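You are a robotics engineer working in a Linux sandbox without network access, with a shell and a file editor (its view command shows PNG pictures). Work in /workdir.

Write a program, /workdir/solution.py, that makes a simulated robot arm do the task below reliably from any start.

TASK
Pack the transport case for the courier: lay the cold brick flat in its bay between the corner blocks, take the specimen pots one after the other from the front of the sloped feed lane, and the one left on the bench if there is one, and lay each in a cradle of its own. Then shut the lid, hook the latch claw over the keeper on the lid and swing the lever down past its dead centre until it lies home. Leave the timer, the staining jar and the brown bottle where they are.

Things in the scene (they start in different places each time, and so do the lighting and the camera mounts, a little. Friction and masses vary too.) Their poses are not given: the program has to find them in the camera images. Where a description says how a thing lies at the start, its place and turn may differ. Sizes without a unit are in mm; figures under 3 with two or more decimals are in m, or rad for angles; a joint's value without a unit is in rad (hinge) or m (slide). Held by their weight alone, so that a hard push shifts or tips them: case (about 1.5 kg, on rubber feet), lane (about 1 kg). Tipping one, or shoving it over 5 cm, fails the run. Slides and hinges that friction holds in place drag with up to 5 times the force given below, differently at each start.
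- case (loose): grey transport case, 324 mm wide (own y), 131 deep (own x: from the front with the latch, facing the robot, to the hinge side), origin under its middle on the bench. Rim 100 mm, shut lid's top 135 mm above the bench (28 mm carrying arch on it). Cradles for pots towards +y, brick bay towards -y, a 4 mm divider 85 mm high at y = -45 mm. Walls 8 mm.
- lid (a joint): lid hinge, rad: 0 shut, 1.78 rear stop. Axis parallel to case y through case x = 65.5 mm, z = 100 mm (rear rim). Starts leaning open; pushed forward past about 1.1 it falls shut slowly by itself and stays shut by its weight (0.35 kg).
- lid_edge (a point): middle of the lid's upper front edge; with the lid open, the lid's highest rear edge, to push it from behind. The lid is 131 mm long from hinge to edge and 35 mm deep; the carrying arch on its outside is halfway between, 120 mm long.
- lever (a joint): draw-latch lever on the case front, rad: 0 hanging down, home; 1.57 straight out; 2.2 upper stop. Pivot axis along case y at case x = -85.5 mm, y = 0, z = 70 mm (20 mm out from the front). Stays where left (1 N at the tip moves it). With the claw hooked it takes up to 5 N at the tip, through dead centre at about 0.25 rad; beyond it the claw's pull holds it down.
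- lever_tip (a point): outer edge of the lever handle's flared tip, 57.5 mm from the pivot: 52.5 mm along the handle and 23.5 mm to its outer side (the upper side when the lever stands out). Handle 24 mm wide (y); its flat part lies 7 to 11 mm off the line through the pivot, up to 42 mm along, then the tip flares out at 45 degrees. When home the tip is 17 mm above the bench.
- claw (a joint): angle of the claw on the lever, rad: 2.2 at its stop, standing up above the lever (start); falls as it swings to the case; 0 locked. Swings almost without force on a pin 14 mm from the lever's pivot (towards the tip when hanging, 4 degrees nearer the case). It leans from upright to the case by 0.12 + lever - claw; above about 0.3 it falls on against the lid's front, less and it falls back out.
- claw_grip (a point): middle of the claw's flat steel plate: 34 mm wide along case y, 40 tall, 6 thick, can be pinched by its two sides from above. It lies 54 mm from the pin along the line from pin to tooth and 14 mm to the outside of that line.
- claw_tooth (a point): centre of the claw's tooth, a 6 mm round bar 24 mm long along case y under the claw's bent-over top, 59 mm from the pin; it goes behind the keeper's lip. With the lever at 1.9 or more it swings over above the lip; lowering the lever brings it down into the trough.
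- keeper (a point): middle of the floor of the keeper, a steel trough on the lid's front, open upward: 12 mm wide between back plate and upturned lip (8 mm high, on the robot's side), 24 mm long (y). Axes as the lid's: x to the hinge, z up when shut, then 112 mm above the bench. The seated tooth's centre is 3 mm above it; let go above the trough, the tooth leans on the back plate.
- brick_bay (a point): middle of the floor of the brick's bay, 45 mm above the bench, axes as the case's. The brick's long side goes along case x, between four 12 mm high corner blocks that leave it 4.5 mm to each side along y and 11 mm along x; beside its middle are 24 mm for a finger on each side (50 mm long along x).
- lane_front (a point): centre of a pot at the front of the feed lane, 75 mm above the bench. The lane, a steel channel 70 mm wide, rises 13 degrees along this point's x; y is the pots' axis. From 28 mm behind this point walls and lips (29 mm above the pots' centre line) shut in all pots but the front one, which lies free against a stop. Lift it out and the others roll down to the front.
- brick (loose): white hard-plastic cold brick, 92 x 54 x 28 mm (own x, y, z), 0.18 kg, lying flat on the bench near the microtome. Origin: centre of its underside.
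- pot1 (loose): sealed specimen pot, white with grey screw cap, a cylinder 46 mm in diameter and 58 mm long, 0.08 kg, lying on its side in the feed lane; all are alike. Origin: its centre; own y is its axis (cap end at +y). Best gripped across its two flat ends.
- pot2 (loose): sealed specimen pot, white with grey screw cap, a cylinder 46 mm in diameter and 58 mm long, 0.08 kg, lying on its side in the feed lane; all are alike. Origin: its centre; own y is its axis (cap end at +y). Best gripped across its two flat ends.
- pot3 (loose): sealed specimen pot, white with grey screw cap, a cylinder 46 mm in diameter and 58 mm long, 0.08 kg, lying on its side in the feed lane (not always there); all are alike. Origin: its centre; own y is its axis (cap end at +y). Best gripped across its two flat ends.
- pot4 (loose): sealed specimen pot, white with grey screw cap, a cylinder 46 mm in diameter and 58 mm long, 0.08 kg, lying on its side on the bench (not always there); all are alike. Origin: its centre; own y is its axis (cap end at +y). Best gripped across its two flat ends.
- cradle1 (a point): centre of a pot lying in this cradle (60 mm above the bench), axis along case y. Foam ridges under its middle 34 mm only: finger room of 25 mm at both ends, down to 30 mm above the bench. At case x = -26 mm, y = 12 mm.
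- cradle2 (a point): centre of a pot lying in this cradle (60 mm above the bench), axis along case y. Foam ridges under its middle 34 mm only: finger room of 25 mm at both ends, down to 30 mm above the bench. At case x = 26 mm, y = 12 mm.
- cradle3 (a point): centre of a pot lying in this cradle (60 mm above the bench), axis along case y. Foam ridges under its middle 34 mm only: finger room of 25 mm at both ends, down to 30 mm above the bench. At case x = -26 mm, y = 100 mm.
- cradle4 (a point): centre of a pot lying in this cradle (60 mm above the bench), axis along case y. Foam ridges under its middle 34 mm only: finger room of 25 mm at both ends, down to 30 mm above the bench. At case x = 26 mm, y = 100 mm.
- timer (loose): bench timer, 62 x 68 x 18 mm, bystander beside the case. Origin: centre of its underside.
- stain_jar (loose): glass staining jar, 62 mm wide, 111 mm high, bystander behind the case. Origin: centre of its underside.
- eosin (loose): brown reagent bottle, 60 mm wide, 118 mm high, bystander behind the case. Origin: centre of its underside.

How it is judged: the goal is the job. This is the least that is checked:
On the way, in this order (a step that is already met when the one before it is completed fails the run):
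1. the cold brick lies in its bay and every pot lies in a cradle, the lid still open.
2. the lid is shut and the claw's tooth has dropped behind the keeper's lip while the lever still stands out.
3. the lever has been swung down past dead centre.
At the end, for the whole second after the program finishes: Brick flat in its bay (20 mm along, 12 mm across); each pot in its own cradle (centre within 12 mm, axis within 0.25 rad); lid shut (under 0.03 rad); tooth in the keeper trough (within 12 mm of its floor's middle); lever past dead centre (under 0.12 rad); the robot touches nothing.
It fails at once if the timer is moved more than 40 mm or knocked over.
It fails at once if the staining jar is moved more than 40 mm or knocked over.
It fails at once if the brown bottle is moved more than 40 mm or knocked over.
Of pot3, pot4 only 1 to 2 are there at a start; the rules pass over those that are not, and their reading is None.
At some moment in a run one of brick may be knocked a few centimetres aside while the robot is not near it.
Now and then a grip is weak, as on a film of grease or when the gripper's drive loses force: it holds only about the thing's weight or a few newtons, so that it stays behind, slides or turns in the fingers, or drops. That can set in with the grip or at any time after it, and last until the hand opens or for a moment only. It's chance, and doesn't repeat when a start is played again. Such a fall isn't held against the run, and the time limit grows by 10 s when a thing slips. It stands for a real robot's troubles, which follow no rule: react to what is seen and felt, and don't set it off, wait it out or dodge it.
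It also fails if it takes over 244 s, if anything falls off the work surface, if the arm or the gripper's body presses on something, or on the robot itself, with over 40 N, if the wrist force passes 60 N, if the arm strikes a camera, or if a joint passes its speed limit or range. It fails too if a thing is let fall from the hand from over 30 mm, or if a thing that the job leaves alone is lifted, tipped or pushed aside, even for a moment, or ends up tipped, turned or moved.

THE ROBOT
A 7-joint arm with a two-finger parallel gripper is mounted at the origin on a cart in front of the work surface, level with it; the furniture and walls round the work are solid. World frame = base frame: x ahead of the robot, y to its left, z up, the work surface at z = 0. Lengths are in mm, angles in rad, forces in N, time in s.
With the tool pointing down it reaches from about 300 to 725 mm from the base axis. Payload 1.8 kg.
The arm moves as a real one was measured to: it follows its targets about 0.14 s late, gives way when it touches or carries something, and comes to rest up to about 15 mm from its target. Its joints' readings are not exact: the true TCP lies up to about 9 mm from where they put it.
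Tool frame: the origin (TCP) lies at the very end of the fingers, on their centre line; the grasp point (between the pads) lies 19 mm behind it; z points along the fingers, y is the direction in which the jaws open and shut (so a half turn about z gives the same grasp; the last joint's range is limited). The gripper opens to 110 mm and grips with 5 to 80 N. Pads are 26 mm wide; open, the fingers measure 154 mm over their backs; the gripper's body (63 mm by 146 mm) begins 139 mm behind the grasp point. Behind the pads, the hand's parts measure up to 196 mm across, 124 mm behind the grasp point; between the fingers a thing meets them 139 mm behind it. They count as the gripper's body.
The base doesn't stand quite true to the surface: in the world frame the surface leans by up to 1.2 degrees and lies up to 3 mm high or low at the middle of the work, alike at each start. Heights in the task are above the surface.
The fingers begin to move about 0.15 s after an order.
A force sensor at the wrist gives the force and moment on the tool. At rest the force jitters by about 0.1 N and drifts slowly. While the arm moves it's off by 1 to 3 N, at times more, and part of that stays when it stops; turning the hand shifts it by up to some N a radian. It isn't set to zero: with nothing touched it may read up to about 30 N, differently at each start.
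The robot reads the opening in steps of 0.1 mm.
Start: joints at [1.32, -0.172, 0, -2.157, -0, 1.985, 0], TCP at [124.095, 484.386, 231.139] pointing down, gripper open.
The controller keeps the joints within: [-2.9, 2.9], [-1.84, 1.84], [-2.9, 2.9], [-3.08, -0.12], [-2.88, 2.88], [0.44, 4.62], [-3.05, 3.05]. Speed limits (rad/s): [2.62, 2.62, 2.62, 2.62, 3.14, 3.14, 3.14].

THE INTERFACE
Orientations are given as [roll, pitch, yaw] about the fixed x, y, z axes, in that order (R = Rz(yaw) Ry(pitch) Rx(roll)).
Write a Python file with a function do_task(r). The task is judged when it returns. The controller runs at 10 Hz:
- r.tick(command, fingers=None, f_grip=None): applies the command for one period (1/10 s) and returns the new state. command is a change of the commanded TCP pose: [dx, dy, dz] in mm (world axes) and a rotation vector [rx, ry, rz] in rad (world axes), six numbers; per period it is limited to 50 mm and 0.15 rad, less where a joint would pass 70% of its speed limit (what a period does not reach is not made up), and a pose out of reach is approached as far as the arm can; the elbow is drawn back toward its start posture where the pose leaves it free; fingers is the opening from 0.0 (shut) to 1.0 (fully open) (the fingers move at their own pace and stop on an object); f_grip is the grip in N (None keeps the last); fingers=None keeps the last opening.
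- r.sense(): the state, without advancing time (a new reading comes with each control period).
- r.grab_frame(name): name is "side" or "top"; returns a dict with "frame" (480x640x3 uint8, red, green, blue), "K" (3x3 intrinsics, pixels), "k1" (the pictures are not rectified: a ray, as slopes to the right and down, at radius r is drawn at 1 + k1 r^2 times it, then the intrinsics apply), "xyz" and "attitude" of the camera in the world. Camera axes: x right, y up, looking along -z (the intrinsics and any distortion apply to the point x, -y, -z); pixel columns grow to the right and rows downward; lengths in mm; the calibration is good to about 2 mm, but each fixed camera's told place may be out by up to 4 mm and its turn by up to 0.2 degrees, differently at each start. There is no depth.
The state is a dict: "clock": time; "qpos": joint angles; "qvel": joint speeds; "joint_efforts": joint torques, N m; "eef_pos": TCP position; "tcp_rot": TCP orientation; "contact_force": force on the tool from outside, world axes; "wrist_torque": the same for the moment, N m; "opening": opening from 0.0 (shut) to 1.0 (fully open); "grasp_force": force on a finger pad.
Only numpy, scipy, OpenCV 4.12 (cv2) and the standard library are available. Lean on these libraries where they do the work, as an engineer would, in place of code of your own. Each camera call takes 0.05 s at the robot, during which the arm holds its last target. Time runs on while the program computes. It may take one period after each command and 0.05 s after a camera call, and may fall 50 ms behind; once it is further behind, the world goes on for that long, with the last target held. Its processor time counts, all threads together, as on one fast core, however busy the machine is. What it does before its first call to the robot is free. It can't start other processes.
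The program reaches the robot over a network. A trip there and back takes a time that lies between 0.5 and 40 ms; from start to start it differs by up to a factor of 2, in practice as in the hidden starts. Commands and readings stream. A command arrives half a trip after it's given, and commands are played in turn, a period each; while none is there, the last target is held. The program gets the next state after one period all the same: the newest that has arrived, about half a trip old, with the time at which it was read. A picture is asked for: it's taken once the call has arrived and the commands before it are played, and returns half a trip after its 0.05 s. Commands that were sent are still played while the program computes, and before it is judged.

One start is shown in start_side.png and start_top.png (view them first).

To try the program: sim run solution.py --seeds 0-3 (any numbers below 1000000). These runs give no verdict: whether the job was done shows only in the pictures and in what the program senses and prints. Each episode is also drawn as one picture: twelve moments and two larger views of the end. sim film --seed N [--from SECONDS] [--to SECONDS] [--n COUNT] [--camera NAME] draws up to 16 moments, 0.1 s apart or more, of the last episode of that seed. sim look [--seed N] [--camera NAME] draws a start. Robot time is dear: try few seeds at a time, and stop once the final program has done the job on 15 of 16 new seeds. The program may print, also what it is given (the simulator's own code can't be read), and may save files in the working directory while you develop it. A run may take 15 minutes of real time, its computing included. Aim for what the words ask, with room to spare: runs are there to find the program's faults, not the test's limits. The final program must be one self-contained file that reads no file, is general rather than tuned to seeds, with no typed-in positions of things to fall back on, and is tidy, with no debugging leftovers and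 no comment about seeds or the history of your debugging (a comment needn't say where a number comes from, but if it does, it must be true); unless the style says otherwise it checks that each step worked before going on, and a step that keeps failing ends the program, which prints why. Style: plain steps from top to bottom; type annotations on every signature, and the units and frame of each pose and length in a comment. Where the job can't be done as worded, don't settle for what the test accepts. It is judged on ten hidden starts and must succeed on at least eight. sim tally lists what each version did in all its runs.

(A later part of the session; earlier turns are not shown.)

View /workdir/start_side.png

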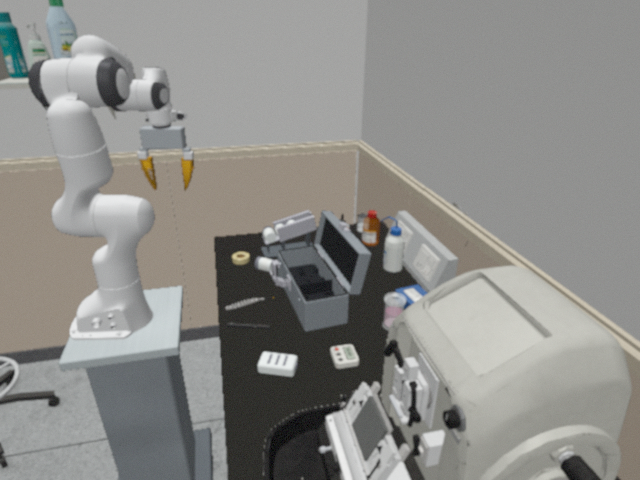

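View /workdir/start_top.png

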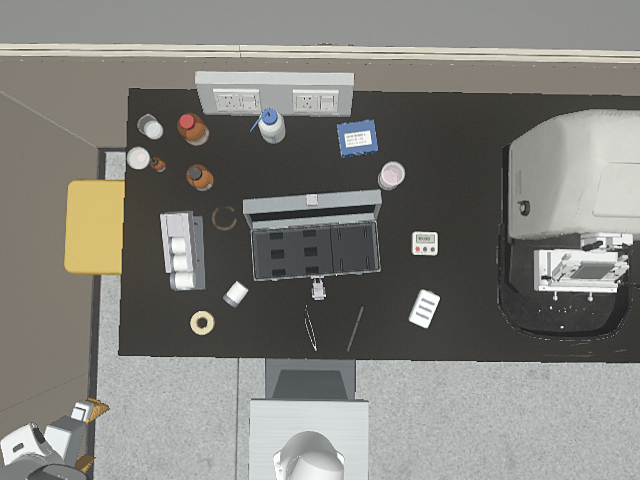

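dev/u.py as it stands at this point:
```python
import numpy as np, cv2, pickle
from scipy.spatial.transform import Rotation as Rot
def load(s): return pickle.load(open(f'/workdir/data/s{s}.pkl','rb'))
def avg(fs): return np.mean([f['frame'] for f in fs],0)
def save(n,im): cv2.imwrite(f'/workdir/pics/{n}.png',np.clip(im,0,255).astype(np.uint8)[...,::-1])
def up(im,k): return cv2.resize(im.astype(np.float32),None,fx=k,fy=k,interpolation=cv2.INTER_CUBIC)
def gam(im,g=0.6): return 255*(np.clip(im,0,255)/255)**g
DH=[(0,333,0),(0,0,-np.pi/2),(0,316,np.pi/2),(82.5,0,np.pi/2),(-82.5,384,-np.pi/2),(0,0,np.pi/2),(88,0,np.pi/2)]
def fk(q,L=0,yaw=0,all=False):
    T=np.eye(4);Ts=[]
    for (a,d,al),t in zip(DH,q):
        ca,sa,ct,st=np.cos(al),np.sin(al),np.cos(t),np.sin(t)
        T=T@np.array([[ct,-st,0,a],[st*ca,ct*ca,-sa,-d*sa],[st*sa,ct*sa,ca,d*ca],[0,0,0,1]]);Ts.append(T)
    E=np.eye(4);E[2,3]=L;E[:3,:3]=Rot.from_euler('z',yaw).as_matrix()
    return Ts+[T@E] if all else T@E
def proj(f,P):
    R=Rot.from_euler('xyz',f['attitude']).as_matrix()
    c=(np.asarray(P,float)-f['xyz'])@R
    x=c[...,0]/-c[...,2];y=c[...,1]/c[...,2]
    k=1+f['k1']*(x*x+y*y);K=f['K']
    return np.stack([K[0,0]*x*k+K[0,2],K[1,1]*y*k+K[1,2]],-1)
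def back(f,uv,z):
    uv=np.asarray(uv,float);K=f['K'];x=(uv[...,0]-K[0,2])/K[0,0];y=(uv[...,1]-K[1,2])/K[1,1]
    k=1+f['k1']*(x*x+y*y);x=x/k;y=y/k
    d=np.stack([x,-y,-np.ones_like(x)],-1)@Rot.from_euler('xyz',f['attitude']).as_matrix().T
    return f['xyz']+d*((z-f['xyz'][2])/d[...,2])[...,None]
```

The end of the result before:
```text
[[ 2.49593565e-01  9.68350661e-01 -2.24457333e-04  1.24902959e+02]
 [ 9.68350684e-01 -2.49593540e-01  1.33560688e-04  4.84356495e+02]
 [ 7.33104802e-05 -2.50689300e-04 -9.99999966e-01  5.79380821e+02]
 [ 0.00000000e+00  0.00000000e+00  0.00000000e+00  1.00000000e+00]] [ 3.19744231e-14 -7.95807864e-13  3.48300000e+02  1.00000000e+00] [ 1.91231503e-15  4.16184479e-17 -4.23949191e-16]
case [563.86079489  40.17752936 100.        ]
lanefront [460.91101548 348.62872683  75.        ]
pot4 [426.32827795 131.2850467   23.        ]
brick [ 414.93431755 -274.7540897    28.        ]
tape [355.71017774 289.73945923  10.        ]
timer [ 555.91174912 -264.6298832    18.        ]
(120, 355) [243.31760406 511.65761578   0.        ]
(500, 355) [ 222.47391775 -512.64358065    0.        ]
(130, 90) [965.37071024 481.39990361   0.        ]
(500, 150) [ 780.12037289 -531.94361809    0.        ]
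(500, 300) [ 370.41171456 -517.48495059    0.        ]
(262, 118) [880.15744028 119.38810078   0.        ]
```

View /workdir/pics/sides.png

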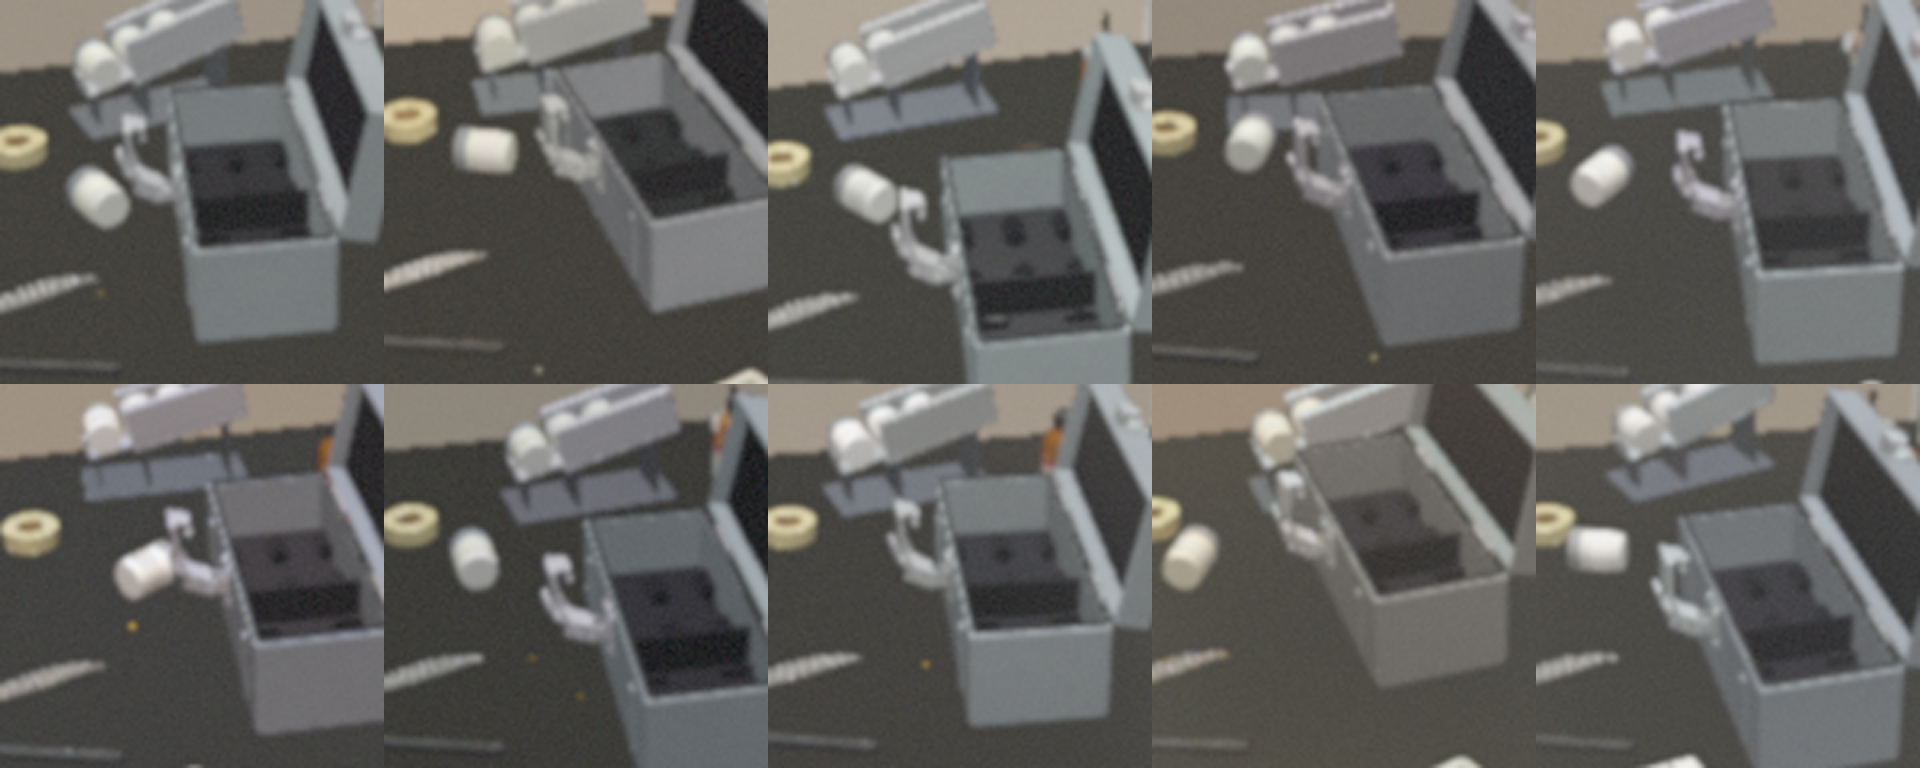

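```bash
cd /workdir; cat > dev/exp1.py <<'E'
import numpy as np, pickle
from scipy.spatial.transform import Rotation as Rot
def do_task(r):
    s=r.sense(); log=[]; shots=[]
    C={'p':s['eef_pos'].copy(),'R':Rot.from_euler('xyz',s['tcp_rot'])}
    def tick(dp,dr,f=None):
        s=r.tick(np.r_[dp,dr],f); C['p']=C['p']+dp; C['R']=Rot.from_rotvec(dr)*C['R']
        log.append((C['p'].copy(),C['R'].as_quat(),s)); return s
    def go(p,R,v=250,w=0.8,f=None,wait=8):
        dp=np.array(p,float)-C['p']; dr=(R*C['R'].inv()).as_rotvec()
        n=int(max(np.linalg.norm(dp)/v*15,np.linalg.norm(dr)/w*15,4))
        u=np.diff((1-np.cos(np.linspace(0,np.pi,n+1)))/2)
        for k in u: tick(dp*k,dr*k,f)
        for _ in range(wait): s=tick(np.zeros(3),np.zeros(3),f)
        print(np.round(p),'err',np.round(s['eef_pos']-p,1),np.round((Rot.from_euler('xyz',s['tcp_rot'])*R.inv()).as_rotvec(),3),np.round(s['contact_force'],1),np.round(s['qpos'],2),round(s['opening'],2))
    def shot():
        shots.append(dict(s=r.sense(),top=r.grab_frame('top'),side=r.grab_frame('side')))
    def D(yaw,tx=0,ty=0): return Rot.from_rotvec([tx,ty,0])*Rot.from_euler('xyz',[np.pi,0,yaw])
    shot()
    for p,R,f in [((400,380,230),D(0),1),((400,380,230),D(1.5),1),((430,150,230),D(0,0,-.5),1),((450,0,230),D(0,0,-.6),1),((450,0,230),D(0,0,-.6),0),
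        ((450,0,230),D(0),0),((450,0,230),D(0),1),((450,0,230),D(1.4,-.5),1),((420,-250,200),D(1.2,-.4),1),((420,-250,200),D(0),1),((420,-250,200),D(0),0),((420,-300,200),D(0,0,-.5),1),
        ((550,-200,500),D(0,0,-1),1),((700,0,800),D(0,0,-1.55),1),((700,0,800),D(0,0,-1.55),0),((700,0,800),Rot.from_rotvec([1.57,0,0])*D(0,0,-1.55),1),((700,0,800),Rot.from_rotvec([.8,0,0])*D(0,0,-1.55),1)]:
        go(p,R,f=f); shot()
    pickle.dump((log,shots),open('data/exp1.pkl','wb'))
E
sim run dev/exp1.py --seeds 0-0
```

```text
seed 0: ran (44.77 s)
  peaks (forces smoothed over 0.04 s; joint_speed as a share of its limit): {'wrist_N': 1.62, 'joint_speed': 0.36}
  printed:
    [400 380 230] err [-2.2 -1.8 -3.5] [ 0.006 -0.004  0.018] [ 3.4  3.4 -7.8] [ 0.91 -0.03 -0.15 -2.01 -0.    1.99  0.74] 1.0
    [400 380 230] err [-2.8 -1.  -3.3] [ 0.004 -0.006 -0.012] [ 2.3  4.5 -7.7] [ 0.82 -0.03 -0.06 -2.01 -0.    1.99 -0.72] 1.0
    [430 150 230] err [-0.8  7.  -6.2] [0.005 0.033 0.017] [ 3.2  3.7 -7.1] [ 0.32 -0.7   0.13 -2.81 -0.17  2.54  0.54] 1.0
    [450   0 230] err [ 1.5  2.6 -5.9] [ 0.012  0.026 -0.009] [ 3.2  3.8 -7.2] [ 0.15 -0.85 -0.2  -2.97 -0.31  2.69  0.22] 1.0
    [450   0 230] err [ 1.5  2.6 -5.8] [ 0.012  0.026 -0.009] [ 3.2  3.8 -7.1] [ 0.15 -0.85 -0.2  -2.97 -0.31  2.69  0.22] 0.0
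    [450   0 230] err [-0.3 -0.9 -5.3] [-0.012 -0.006 -0.006] [ 3.2  3.7 -7.7] [ 0.22 -0.33 -0.19 -2.33 -0.08  2.01  0.07] 0.0
    [450   0 230] err [-0.6 -1.  -3.7] [-0.013 -0.008 -0.006] [ 3.4  3.6 -7.8] [ 0.15 -0.33 -0.13 -2.33 -0.06  2.01  0.06] 1.0
    [450   0 230] err [ 0.3  3.  -3.5] [ 0.015  0.006 -0.022] [ 2.4  4.3 -8.4] [ 0.24 -0.19  0.08 -2.24 -0.46  1.84 -0.89] 1.0
    [ 420 -250  200] err [ 1.2 -0.1 -0.2] [-0.008  0.006 -0.009] [ 2.5  4.5 -8.1] [-0.16 -0.3  -0.15 -2.44 -0.54  2.19 -1.19] 1.0
    [ 420 -250  200] err [-4.   0.8 -2.6] [-0.013 -0.002  0.023] [ 3.1  3.6 -7.6] [-0.44 -0.2  -0.09 -2.28 -0.03  2.09 -0.53] 1.0
    [ 420 -250  200] err [-4.   0.8 -2.4] [-0.014 -0.002  0.019] [ 3.2  3.5 -7.6] [-0.47 -0.2  -0.06 -2.28 -0.03  2.09 -0.53] 0.0
    [ 420 -300  200] err [-2.  -3.4 -6.9] [ 0.006  0.026 -0.004] [ 3.3  4.1 -7.1] [-0.48 -0.38 -0.29 -2.6   0.4   2.55 -1.06] 1.0
    [ 550 -200  500] err [  0.6  -2.8 -10.1] [-0.012  0.018  0.005] [ 3.   3.3 -6.9] [-0.31 -0.66 -0.15 -2.43  0.61  2.61 -0.88] 1.0
    [700   0 800] err [-4.   0.3 -8.2] [-0.01   0.015  0.001] [ 2.   3.5 -6.3] [-0.14 -0.39  0.16 -2.    0.37  3.15 -0.32] 1.0
    [700   0 800] err [-3.  -1.5 -6.8] [-0.011  0.015 -0.003] [ 2.5  3.6 -6.6] [-0.11 -0.39  0.12 -2.    0.26  3.16 -0.22] 0.0
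    [700   0 800] err [-2.6 -1.1 -6.1] [-0.01   0.014 -0.001] [ 1.9  2.6 -7.4] [-0.06 -0.38  0.1  -2.    0.47  3.18  1.13] 1.0
    [700   0 800] err [-0.2 -1.5 -0.5] [ 0.016  0.001 -0.005] [ 2.3  2.9 -6.7] [ 0.05 -0.37 -0.04 -2.    0.02  3.18  0.78] 1.0
seed 0 drawn, picture: /workdir/pics/film_11_0.png
1 run
```

```bash
cd /workdir/dev; python3 - <<'E'
from u import *
log,shots=pickle.load(open('../data/exp1.pkl','rb'))
for cam in ('top','side'):
    ims=[]
    for sh in shots:
        f=sh[cam];s=sh['s'];R=Rot.from_euler('xyz',s['tcp_rot']).as_matrix()
        c=proj(f,s['eef_pos']-R[:,2]*60)
        im=cv2.getRectSubPix(f['frame'],(110,110),tuple(np.round(c)+.5));im=up(im,3).clip(0,255).astype(np.uint8)
        for sg in(-1,1):
            p=(proj(f,s['eef_pos']+sg*R[:,1]*55*s['opening'])-np.round(c)+54+.5)*3-.5
            cv2.circle(im,tuple(p.round().astype(int)),2,(255,0,0),-1)
        ims.append(im)
    save('e1'+cam,np.vstack([np.hstack(ims[i*6:i*6+6]) for i in range(3)]))
for c,q,s in log[30:100]: print(round(s['clock'],2),c.round(1),(s['eef_pos']-c).round(1),s['contact_force'].round(1))
E
```

View /workdir/pics/e1top.png

View /workdir/pics/e1side.png

```text
3.22 [400. 380. 230.] [-2.2 -1.7 -3.5] [ 3.4  3.5 -7.6]
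3.32 [400. 380. 230.] [-2.2 -1.8 -3.5] [ 3.4  3.4 -7.8]
3.53 [400. 380. 230.] [-2.1 -1.9 -3.5] [ 3.4  3.8 -7.8]
3.63 [400. 380. 230.] [-2.2 -1.8 -3.5] [ 3.   3.5 -8.2]
3.73 [400. 380. 230.] [-2.5 -1.4 -3.5] [ 3.3  3.6 -7.9]
3.83 [400. 380. 230.] [-3.  -0.9 -3.5] [ 3.5  3.4 -7.4]
3.93 [400. 380. 230.] [-3.4 -0.5 -3.5] [ 2.8  4.  -8.4]
4.03 [400. 380. 230.] [-3.4 -0.5 -3.4] [ 2.7  4.  -7.3]
4.13 [400. 380. 230.] [-3.2 -0.7 -3.4] [ 3.4  2.1 -7.8]
4.23 [400. 380. 230.] [-3.  -0.9 -3.4] [ 3.3  3.1 -7.4]
4.33 [400. 380. 230.] [-2.9 -1.  -3.4] [ 2.8  3.8 -7.7]
4.43 [400. 380. 230.] [-2.8 -1.1 -3.4] [ 2.6  4.1 -7.8]
4.53 [400. 380. 230.] [-2.8 -1.1 -3.4] [ 3.5  4.8 -8.3]
4.63 [400. 380. 230.] [-2.8 -1.1 -3.4] [ 3.7  4.3 -7.9]
4.73 [400. 380. 230.] [-2.8 -1.2 -3.4] [ 3.6  3.6 -7.1]
4.83 [400. 380. 230.] [-2.7 -1.2 -3.4] [ 3.1  4.1 -8.1]
4.93 [400. 380. 230.] [-2.7 -1.2 -3.4] [ 3.7  5.2 -7.4]
5.03 [400. 380. 230.] [-2.7 -1.3 -3.4] [ 3.2  4.  -8.2]
5.13 [400. 380. 230.] [-2.6 -1.3 -3.4] [ 1.6  4.  -8.9]
5.23 [400. 380. 230.] [-2.6 -1.3 -3.4] [ 3.1  3.6 -7.8]
5.33 [400. 380. 230.] [-2.6 -1.3 -3.4] [ 2.8  4.4 -8.1]
5.43 [400. 380. 230.] [-2.6 -1.3 -3.4] [ 2.5  4.6 -7.9]
5.53 [400. 380. 230.] [-2.6 -1.3 -3.4] [ 2.7  4.3 -7.3]
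5.63 [400. 380. 230.] [-2.6 -1.3 -3.4] [ 1.7  5.  -7.7]
5.73 [400. 380. 230.] [-2.6 -1.3 -3.4] [ 3.1  4.2 -6.7]
5.83 [400. 380. 230.] [-2.7 -1.2 -3.4] [ 2.6  4.2 -7.9]
5.93 [400. 380. 230.] [-2.7 -1.2 -3.4] [ 3.   4.9 -7.2]
6.03 [400. 380. 230.] [-2.7 -1.2 -3.4] [ 2.4  4.7 -7.6]
6.13 [400. 380. 230.] [-2.7 -1.2 -3.4] [ 1.8  4.6 -7.7]
6.23 [400. 380. 230.] [-2.8 -1.1 -3.4] [ 1.9  4.4 -7.6]
6.33 [400. 380. 230.] [-2.8 -1.1 -3.4] [ 2.   4.5 -7.6]
6.43 [400. 380. 230.] [-2.8 -1.1 -3.4] [ 2.   4.6 -7.7]
6.53 [400. 380. 230.] [-2.9 -1.  -3.4] [ 2.1  4.5 -7.6]
6.63 [400. 380. 230.] [-2.9 -1.  -3.4] [ 2.1  4.8 -7.6]
6.73 [400. 380. 230.] [-2.9 -1.  -3.4] [ 2.3  4.6 -7.5]
6.83 [400. 380. 230.] [-2.9 -1.  -3.4] [ 1.9  4.8 -7.6]
6.93 [400. 380. 230.] [-2.9 -1.  -3.4] [ 2.2  4.7 -7.6]
7.03 [400. 380. 230.] [-2.8 -1.  -3.3] [ 2.3  4.5 -7.7]
7.26 [400.1 379.3 230. ] [-2.9 -0.4 -3.4] [ 2.   4.8 -7.7]
7.36 [400.4 377.3 230. ] [-2.9  1.3 -3.4] [ 2.2  4.7 -7.7]
7.46 [400.8 374.  230. ] [-2.4  3.7 -3.3] [ 1.8  5.3 -7.6]
7.56 [401.4 369.4 230. ] [-1.2  6.4 -3.3] [ 2.3  5.2 -8. ]
7.66 [402.1 363.5 230. ] [ 1.2 10.1 -3.6] [ 1.8  4.8 -7.7]
7.76 [403.1 356.6 230. ] [ 3.9 14.6 -4.6] [ 2.1  5.6 -7.1]
7.86 [404.1 348.5 230. ] [ 5.3 18.5 -5.7] [ 3.2  5.3 -6.8]
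7.96 [405.3 339.4 230. ] [ 5.5 21.5 -6.1] [ 2.3  5.5 -7.9]
8.06 [406.6 329.5 230. ] [ 5.1 24.1 -5.8] [ 2.5  5.6 -8.3]
8.16 [408.  318.9 230. ] [ 4.8 25.6 -5.1] [ 1.4  4.7 -7.5]
8.26 [409.4 307.6 230. ] [ 4.7 26.4 -4.4] [ 3.7  4.2 -7.6]
8.36 [411.  295.8 230. ] [ 4.7 26.7 -4.1] [ 2.1  2.6 -7.2]
8.46 [412.6 283.6 230. ] [ 4.7 26.7 -4.1] [ 1.7  4.8 -6.9]
8.56 [414.2 271.2 230. ] [ 4.6 26.6 -4.2] [ 2.9  3.4 -7.6]
8.66 [415.8 258.8 230. ] [ 4.3 26.4 -4.4] [ 3.1  2.  -8.8]
8.76 [417.4 246.4 230. ] [ 3.8 26.4 -4.6] [ 5.   5.  -7.1]
8.86 [419.  234.2 230. ] [ 3.1 26.3 -4.8] [ 1.9  4.3 -9.3]
8.96 [420.6 222.4 230. ] [ 2.4 25.9 -4.9] [ 2.5  2.9 -7.5]
9.06 [422.  211.1 230. ] [ 1.7 25.4 -5.1] [ 1.8  3.3 -6.9]
9.16 [423.4 200.5 230. ] [ 1.1 24.6 -5.2] [ 3.6  4.1 -6.9]
9.26 [424.7 190.6 230. ] [ 0.6 23.6 -5.4] [ 3.4  3.8 -7.1]
9.36 [425.9 181.5 230. ] [ 0.1 22.5 -5.7] [ 3.2  4.6 -7.1]
9.46 [426.9 173.4 230. ] [-0.2 21.1 -5.9] [ 2.9  3.3 -6.6]
9.56 [427.9 166.5 230. ] [-0.5 19.5 -6.1] [ 3.7  3.7 -7.5]
9.66 [428.6 160.6 230. ] [-0.8 17.8 -6.2] [ 4.   2.8 -6.6]
9.76 [429.2 156.  230. ] [-0.9 15.9 -6.3] [ 3.6  3.6 -7.1]
9.86 [429.6 152.7 230. ] [-1.  13.9 -6.4] [ 2.5  3.4 -7.3]
9.96 [429.9 150.7 230. ] [-1.  11.9 -6.5] [ 2.5  3.7 -7.8]
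10.06 [430. 150. 230.] [-1.   9.7 -6.5] [ 3.4  4.5 -7.2]
10.16 [430. 150. 230.] [-1.1  8.2 -6.5] [ 3.1  4.2 -7.5]
10.26 [430. 150. 230.] [-1.1  7.7 -6.4] [ 2.8  3.9 -7.4]
10.36 [430. 150. 230.] [-1.1  7.5 -6.4] [ 3.3  3.5 -7.2]
```

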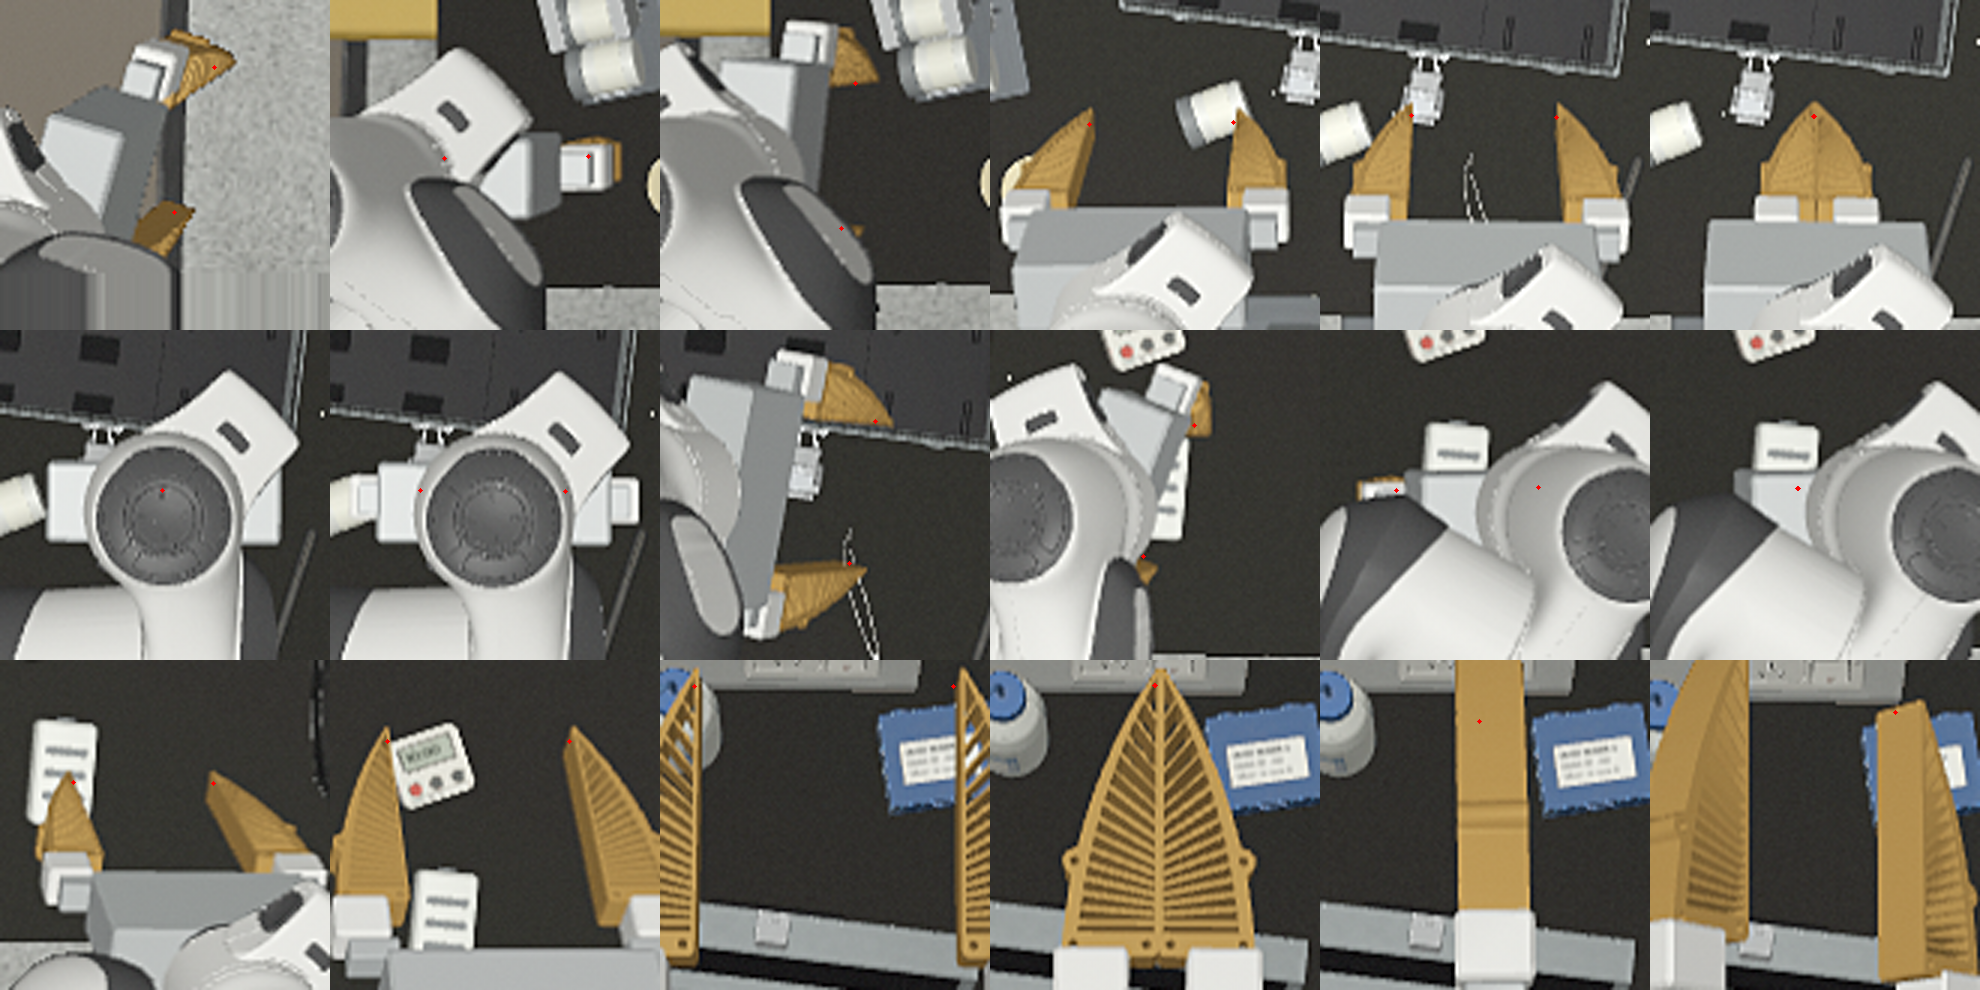

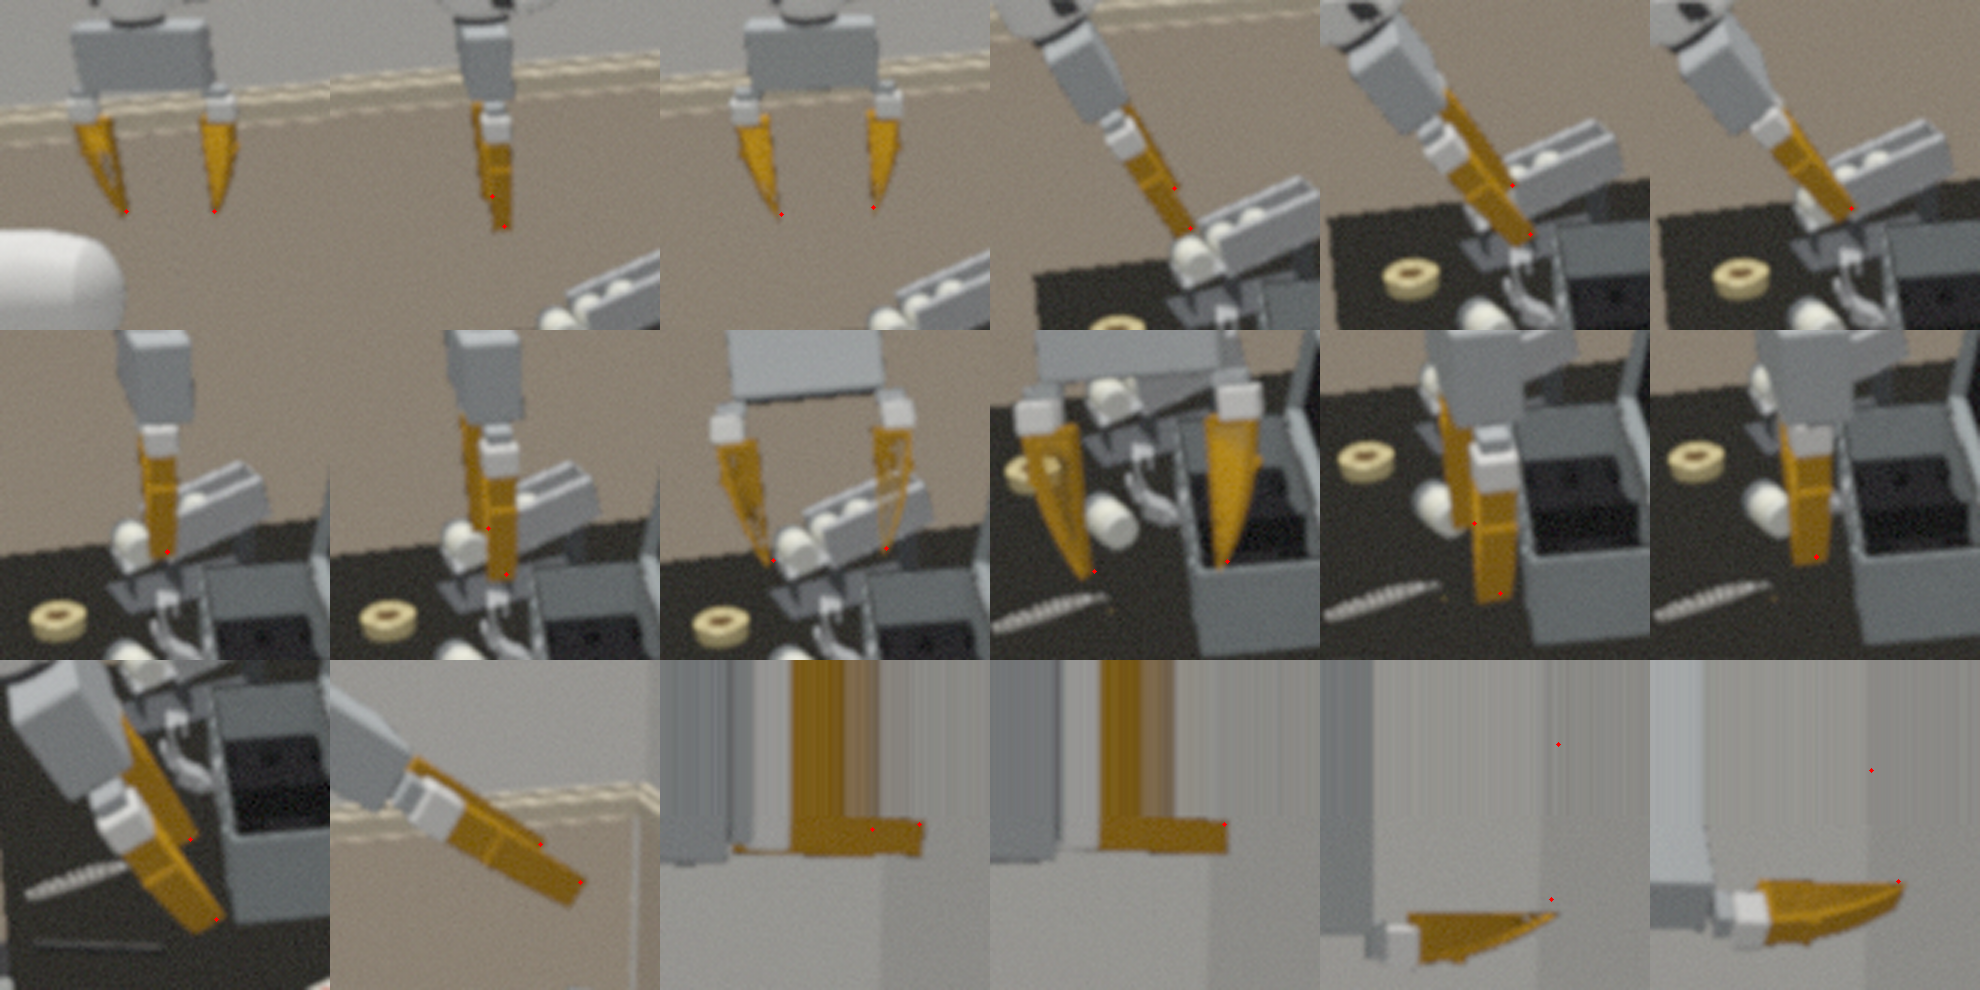

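```bash
cd /workdir/dev; python3 - <<'E'
from u import *
log,shots=pickle.load(open('../data/exp1.pkl','rb'))
out=[]
for i,plane in((14,'y'),(15,'y'),(16,'x')):
    sh=shots[i];f=sh['top'];s=sh['s'];R=Rot.from_euler('xyz',s['tcp_rot']).as_matrix()
    a,b=np.meshgrid(np.arange(-110,110,1/3),np.arange(20,-250,-1/3))
    if plane=='y': L=np.stack([np.full_like(a,13),a,b],-1)
    else:
        sg=np.sign(R[2,1]); L=np.stack([a,np.full_like(a,sg*70),b],-1)
    uv=proj(f,s['eef_pos']+L@R.T).astype(np.float32)
    im=cv2.remap(f['frame'],uv[...,0],uv[...,1],cv2.INTER_CUBIC)
    m=im[...,0].astype(int)-im[...,2]>35
    print(i,R[2],s['opening'])
    for z in list(range(12,-10,-2))+list(range(-10,-130,-6)):
        row=m[(20-z)*3];w=np.nonzero(row)[0]
        if len(w): print(z,round(w[0]/3-110,1),round(w[-1]/3-110,1),round((w[-1]-w[0])/6,1))
    im[::30,::3]=(255,0,0);im[::3,::30]=(255,0,0)
    out.append(im)
save('fing',np.hstack(out))
E
```

View /workdir/pics/fing.png

```text
14 [ 0.99932293  0.01013215 -0.03536986] 1.0004343891402716
4 -88.7 -87.3 0.7
2 -55.0 59.7 57.3
0 -55.7 60.3 58.0
-2 -57.0 61.7 59.3
-4 -58.0 63.0 60.5
-6 -59.3 64.0 61.7
-8 -60.7 65.7 63.2
-10 -61.7 66.3 64.0
-16 -65.0 69.3 67.2
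-22 -68.0 72.3 70.2
-28 -71.0 75.0 73.0
-34 -74.0 78.0 76.0
-40 -76.3 80.3 78.3
-46 -78.7 82.3 80.5
-52 -80.7 84.3 82.5
-58 -82.3 86.3 84.3
-64 -84.0 87.7 85.8
-70 -85.7 89.3 87.5
-76 -92.0 94.7 93.3
-82 -91.3 95.0 93.2
-88 -89.7 92.7 91.2
-94 -90.0 93.7 91.8
-100 -90.7 94.7 92.7
-106 -91.7 95.0 93.3
-112 -92.3 95.7 94.0
-118 -65.0 68.3 66.7
15 [ 0.99929403  0.01077405 -0.03599111] 0.004199095022624434
2 -90.0 4.7 47.3
0 -1.3 5.7 3.5
-2 -2.7 6.7 4.7
-4 -3.7 8.0 5.8
-6 -5.0 9.0 7.0
-8 -6.7 10.3 8.5
-10 -7.7 11.7 9.7
-16 -11.0 15.3 13.2
-22 -14.0 18.0 16.0
-28 -16.7 20.3 18.5
-34 -19.0 22.7 20.8
-40 -22.0 25.3 23.7
-46 -24.3 27.3 25.8
-52 -26.0 29.3 27.7
-58 -28.3 31.7 30.0
-64 -29.7 33.0 31.3
-70 -31.3 34.7 33.0
-76 -37.3 40.7 39.0
-82 -37.0 40.7 38.8
-88 -35.3 38.3 36.8
-94 -35.7 39.0 37.3
-100 -36.7 40.0 38.3
-106 -37.0 40.3 38.7
-112 -37.7 40.7 39.2
-118 -10.7 13.7 12.2
16 [ 0.0109785  -0.99983432 -0.01451906] 0.9993846153846154
-2 -11.0 14.0 12.5
-4 -11.0 14.0 12.5
-6 -11.0 14.0 12.5
-8 -11.0 13.7 12.3
-10 -11.0 13.7 12.3
-16 -11.3 14.3 12.8
-22 -11.3 14.7 13.0
-28 -11.3 14.7 13.0
-34 -11.3 14.7 13.0
-40 -11.3 15.3 13.3
-46 -11.7 15.0 13.3
-52 -11.7 15.0 13.3
-58 -11.7 15.0 13.3
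-64 -11.3 15.0 13.2
-70 -11.3 15.7 13.5
-76 -11.3 15.7 13.5
-82 -11.7 15.3 13.5
-88 -11.3 15.3 13.3
-94 -11.3 15.3 13.3
-100 -11.7 15.3 13.5
-106 -11.7 15.3 13.5
```

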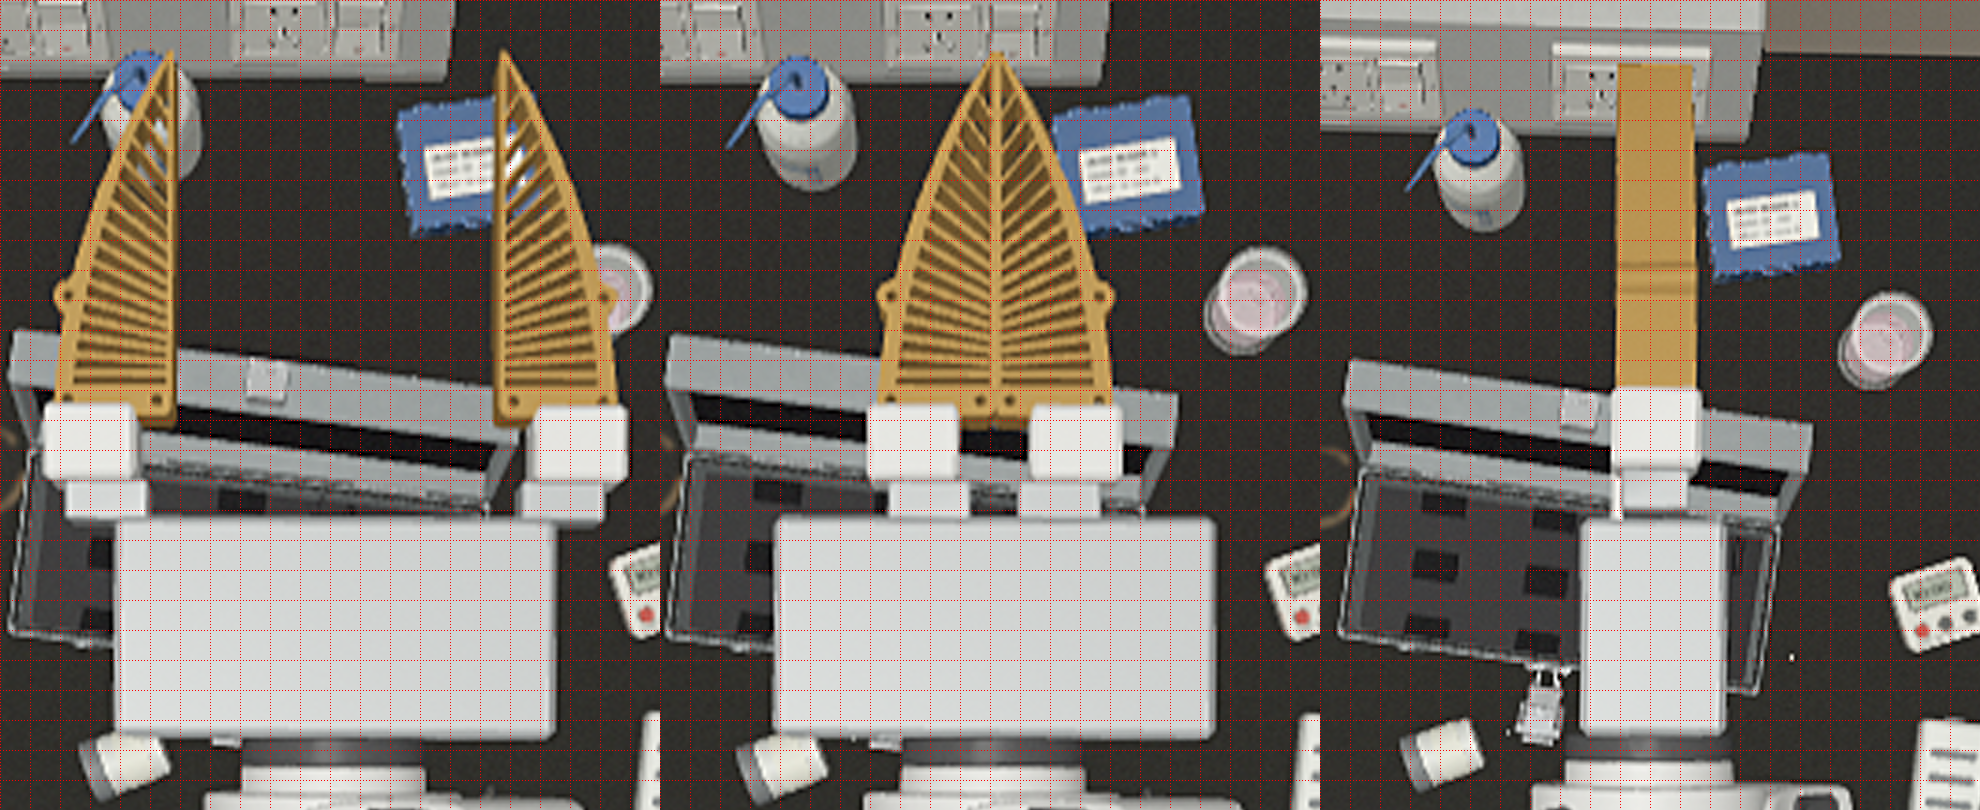

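```bash
cd /workdir; cat > dev/exp2.py <<'E'
import numpy as np, pickle
from scipy.spatial.transform import Rotation as Rot
def do_task(r):
    s=r.sense(); log=[]; shots=[]
    C={'p':s['eef_pos'].copy(),'R':Rot.from_euler('xyz',s['tcp_rot']),'k':0.3}
    hist=[(C['p'],C['R'])]*3
    def tick(p,R,f):
        s=r.sense()
        pd=0.9*hist[-2][0]+0.1*hist[-3][0]
        e=pd-s['eef_pos']; er=(hist[-2][1]*Rot.from_euler('xyz',s['tcp_rot']).inv()).as_rotvec()
        k=C['k']
        dp=p-hist[-1][0]+np.clip(k*e,-1.5,1.5); dr=(R*hist[-1][1].inv()).as_rotvec()+np.clip(k*er,-.005,.005)
        s=r.tick(np.r_[dp,dr],f); hist.append((p,R)); C['p']=C['p']+dp; C['R']=Rot.from_rotvec(dr)*C['R']
        log.append((p,R.as_quat(),C['p'].copy(),C['R'].as_quat(),s,k)); return s
    def go(p,R,v=300,w=1,f=None,wait=10):
        p0,R0=hist[-1]
        dp=np.array(p,float)-p0; dr=(R*R0.inv()).as_rotvec()
        n=int(max(np.linalg.norm(dp)/v*15,np.linalg.norm(dr)/w*15,4))
        for u in (1-np.cos(np.linspace(0,np.pi,n+1)[1:]))/2: tick(p0+dp*u,Rot.from_rotvec(dr*u)*R0,f)
        es=[]
        for _ in range(wait): s=tick(np.array(p,float),R,f); es.append(np.linalg.norm(s['eef_pos']-p))
        print(C['k'],np.round(p),'err',np.round(es,1),np.round((Rot.from_euler('xyz',s['tcp_rot'])*R.inv()).as_rotvec(),3))
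    def shot():
        shots.append(dict(s=r.sense(),top=r.grab_frame('top'),side=r.grab_frame('side')))
    def D(yaw,tx=0,ty=0): return Rot.from_rotvec([tx,ty,0])*Rot.from_euler('xyz',[np.pi,0,yaw])
    shot()
    for i,(p,R) in enumerate([((400,430,200),D(.4,-.2,-.5)),((420,330,170),D(0,0,-.6)),((400,200,170),D(0,0,-.4)),((400,200,90),D(0,0,0)),((520,50,190),D(0,0,-.5)),((520,50,190),D(0)),((540,80,130),D(0)),((520,-100,200),D(0,0,-.5)),((400,-130,150),D(0,0,-.4)),
       ((440,-270,120),D(0,0,-.5)),((440,-270,90),D(0)),((400,-180,120),D(1.2,.5)),((380,-100,100),D(1.2,-.5)),((600,-300,220),D(0,0,-.5)),((650,0,320),D(0,0,-.5)),((600,300,280),D(0,0,-.5)),((400,200,200),D(-1,-.5))]):
        C['k']=[.25,.4,.55][i%3]
        go(p,R,f=0); shot()
    pickle.dump((log,shots),open('data/exp2_%d.pkl'%shots[0]['top']['xyz'][0],'wb'))
E
sim run dev/exp2.py --seeds 2-2; ls data
```

```text
seed 2: ran (39.18 s)
  peaks (forces smoothed over 0.04 s; joint_speed as a share of its limit): {'wrist_N': 2.91, 'joint_speed': 0.51}
  printed:
    0.25 [400 430 200] err [ 8.7 10.3 10.4 10.5 10.5 10.3 10.1  9.7  9.3  9.3] [ 0.    -0.013 -0.021]
    0.4 [420 330 170] err [10.1 17.9 18.4 16.3 15.4 14.9 13.8 12.  10.6 10.2] [ 0.014 -0.017  0.001]
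    0.55 [400 200 170] err [21.3 17.1 11.9  6.1  1.9  3.2  4.3  3.7  2.   0.9] [-0.    -0.005  0.013]
    0.25 [400 200  90] err [17.9  7.4 11.4 13.3 12.2 12.  12.1 11.3  9.9  8.7] [-0.012  0.006  0.002]
    0.4 [520  50 190] err [10.9 10.1  8.1  7.6  7.8  7.2  6.5  6.3  5.6  4.2] [ 0.006  0.001 -0.008]
    0.55 [520  50 190] err [11.6 12.8 16.3 17.7 17.5 17.1 16.6 16.4 15.9 14.3] [ 0.004  0.007 -0.01 ]
    0.25 [540  80 130] err [15.5  6.8  9.8  9.3  5.4  2.1  2.7  3.7  3.7  3.1] [ 0.004 -0.008 -0.002]
    0.4 [ 520 -100  200] err [14.1 13.4 11.9 10.9  9.9  9.9 10.8 11.3 10.2  7.8] [ 0.001 -0.007  0.01 ]
    0.55 [ 400 -130  150] err [16.9  8.4  3.   2.7  4.8  5.6  5.2  4.6  4.1  3.8] [-0.001 -0.008  0.003]
    0.25 [ 440 -270  120] err [ 9.9 14.  15.1 14.  12.7 11.8 11.2 10.9 11.1 11.4] [-0.015  0.012 -0.005]
    0.4 [ 440 -270   90] err [19.7 11.8  8.8  8.4  7.6  7.6  7.5  6.9  5.9  4.6] [-0.001  0.006 -0.008]
    0.55 [ 400 -180  120] err [5.5 6.3 6.3 6.3 6.1 5.2 3.3 2.8 4.8 6.1] [ 0.005 -0.011  0.015]
    0.25 [ 380 -100  100] err [13.9 12.7 11.7 10.6  9.4  8.2  7.2  5.8  4.   2.6] [-0.006  0.003 -0.007]
    0.4 [ 600 -300  220] err [3.2 3.5 3.5 3.5 3.5 3.4 3.6 3.9 4.1 4.1] [ 0.006 -0.006 -0.004]
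    0.55 [650   0 320] err [11.7 11.9 11.2 10.   8.6  6.8  5.4  4.9  4.5  3.3] [-0.002  0.006  0.01 ]
    0.25 [600 300 280] err [6.8 8.  6.9 6.  5.7 5.5 5.4 5.4 5.4 5.4] [ 0.004  0.004 -0.   ]
    0.4 [400 200 200] err [9.6 8.5 5.9 3.  0.4 1.8 3.  3.5 3.4 3. ] [ 0.002 -0.    -0.017]
seed 2 drawn, picture: /workdir/pics/film_12_2.png
1 run
cap.log
cap0.pkl
exp1.pkl
exp2_479.pkl
s0.pkl
s1.pkl
s2.pkl
s3.pkl
s4.pkl
s5.pkl
s6.pkl
s7.pkl
s8.pkl
s9.pkl
```

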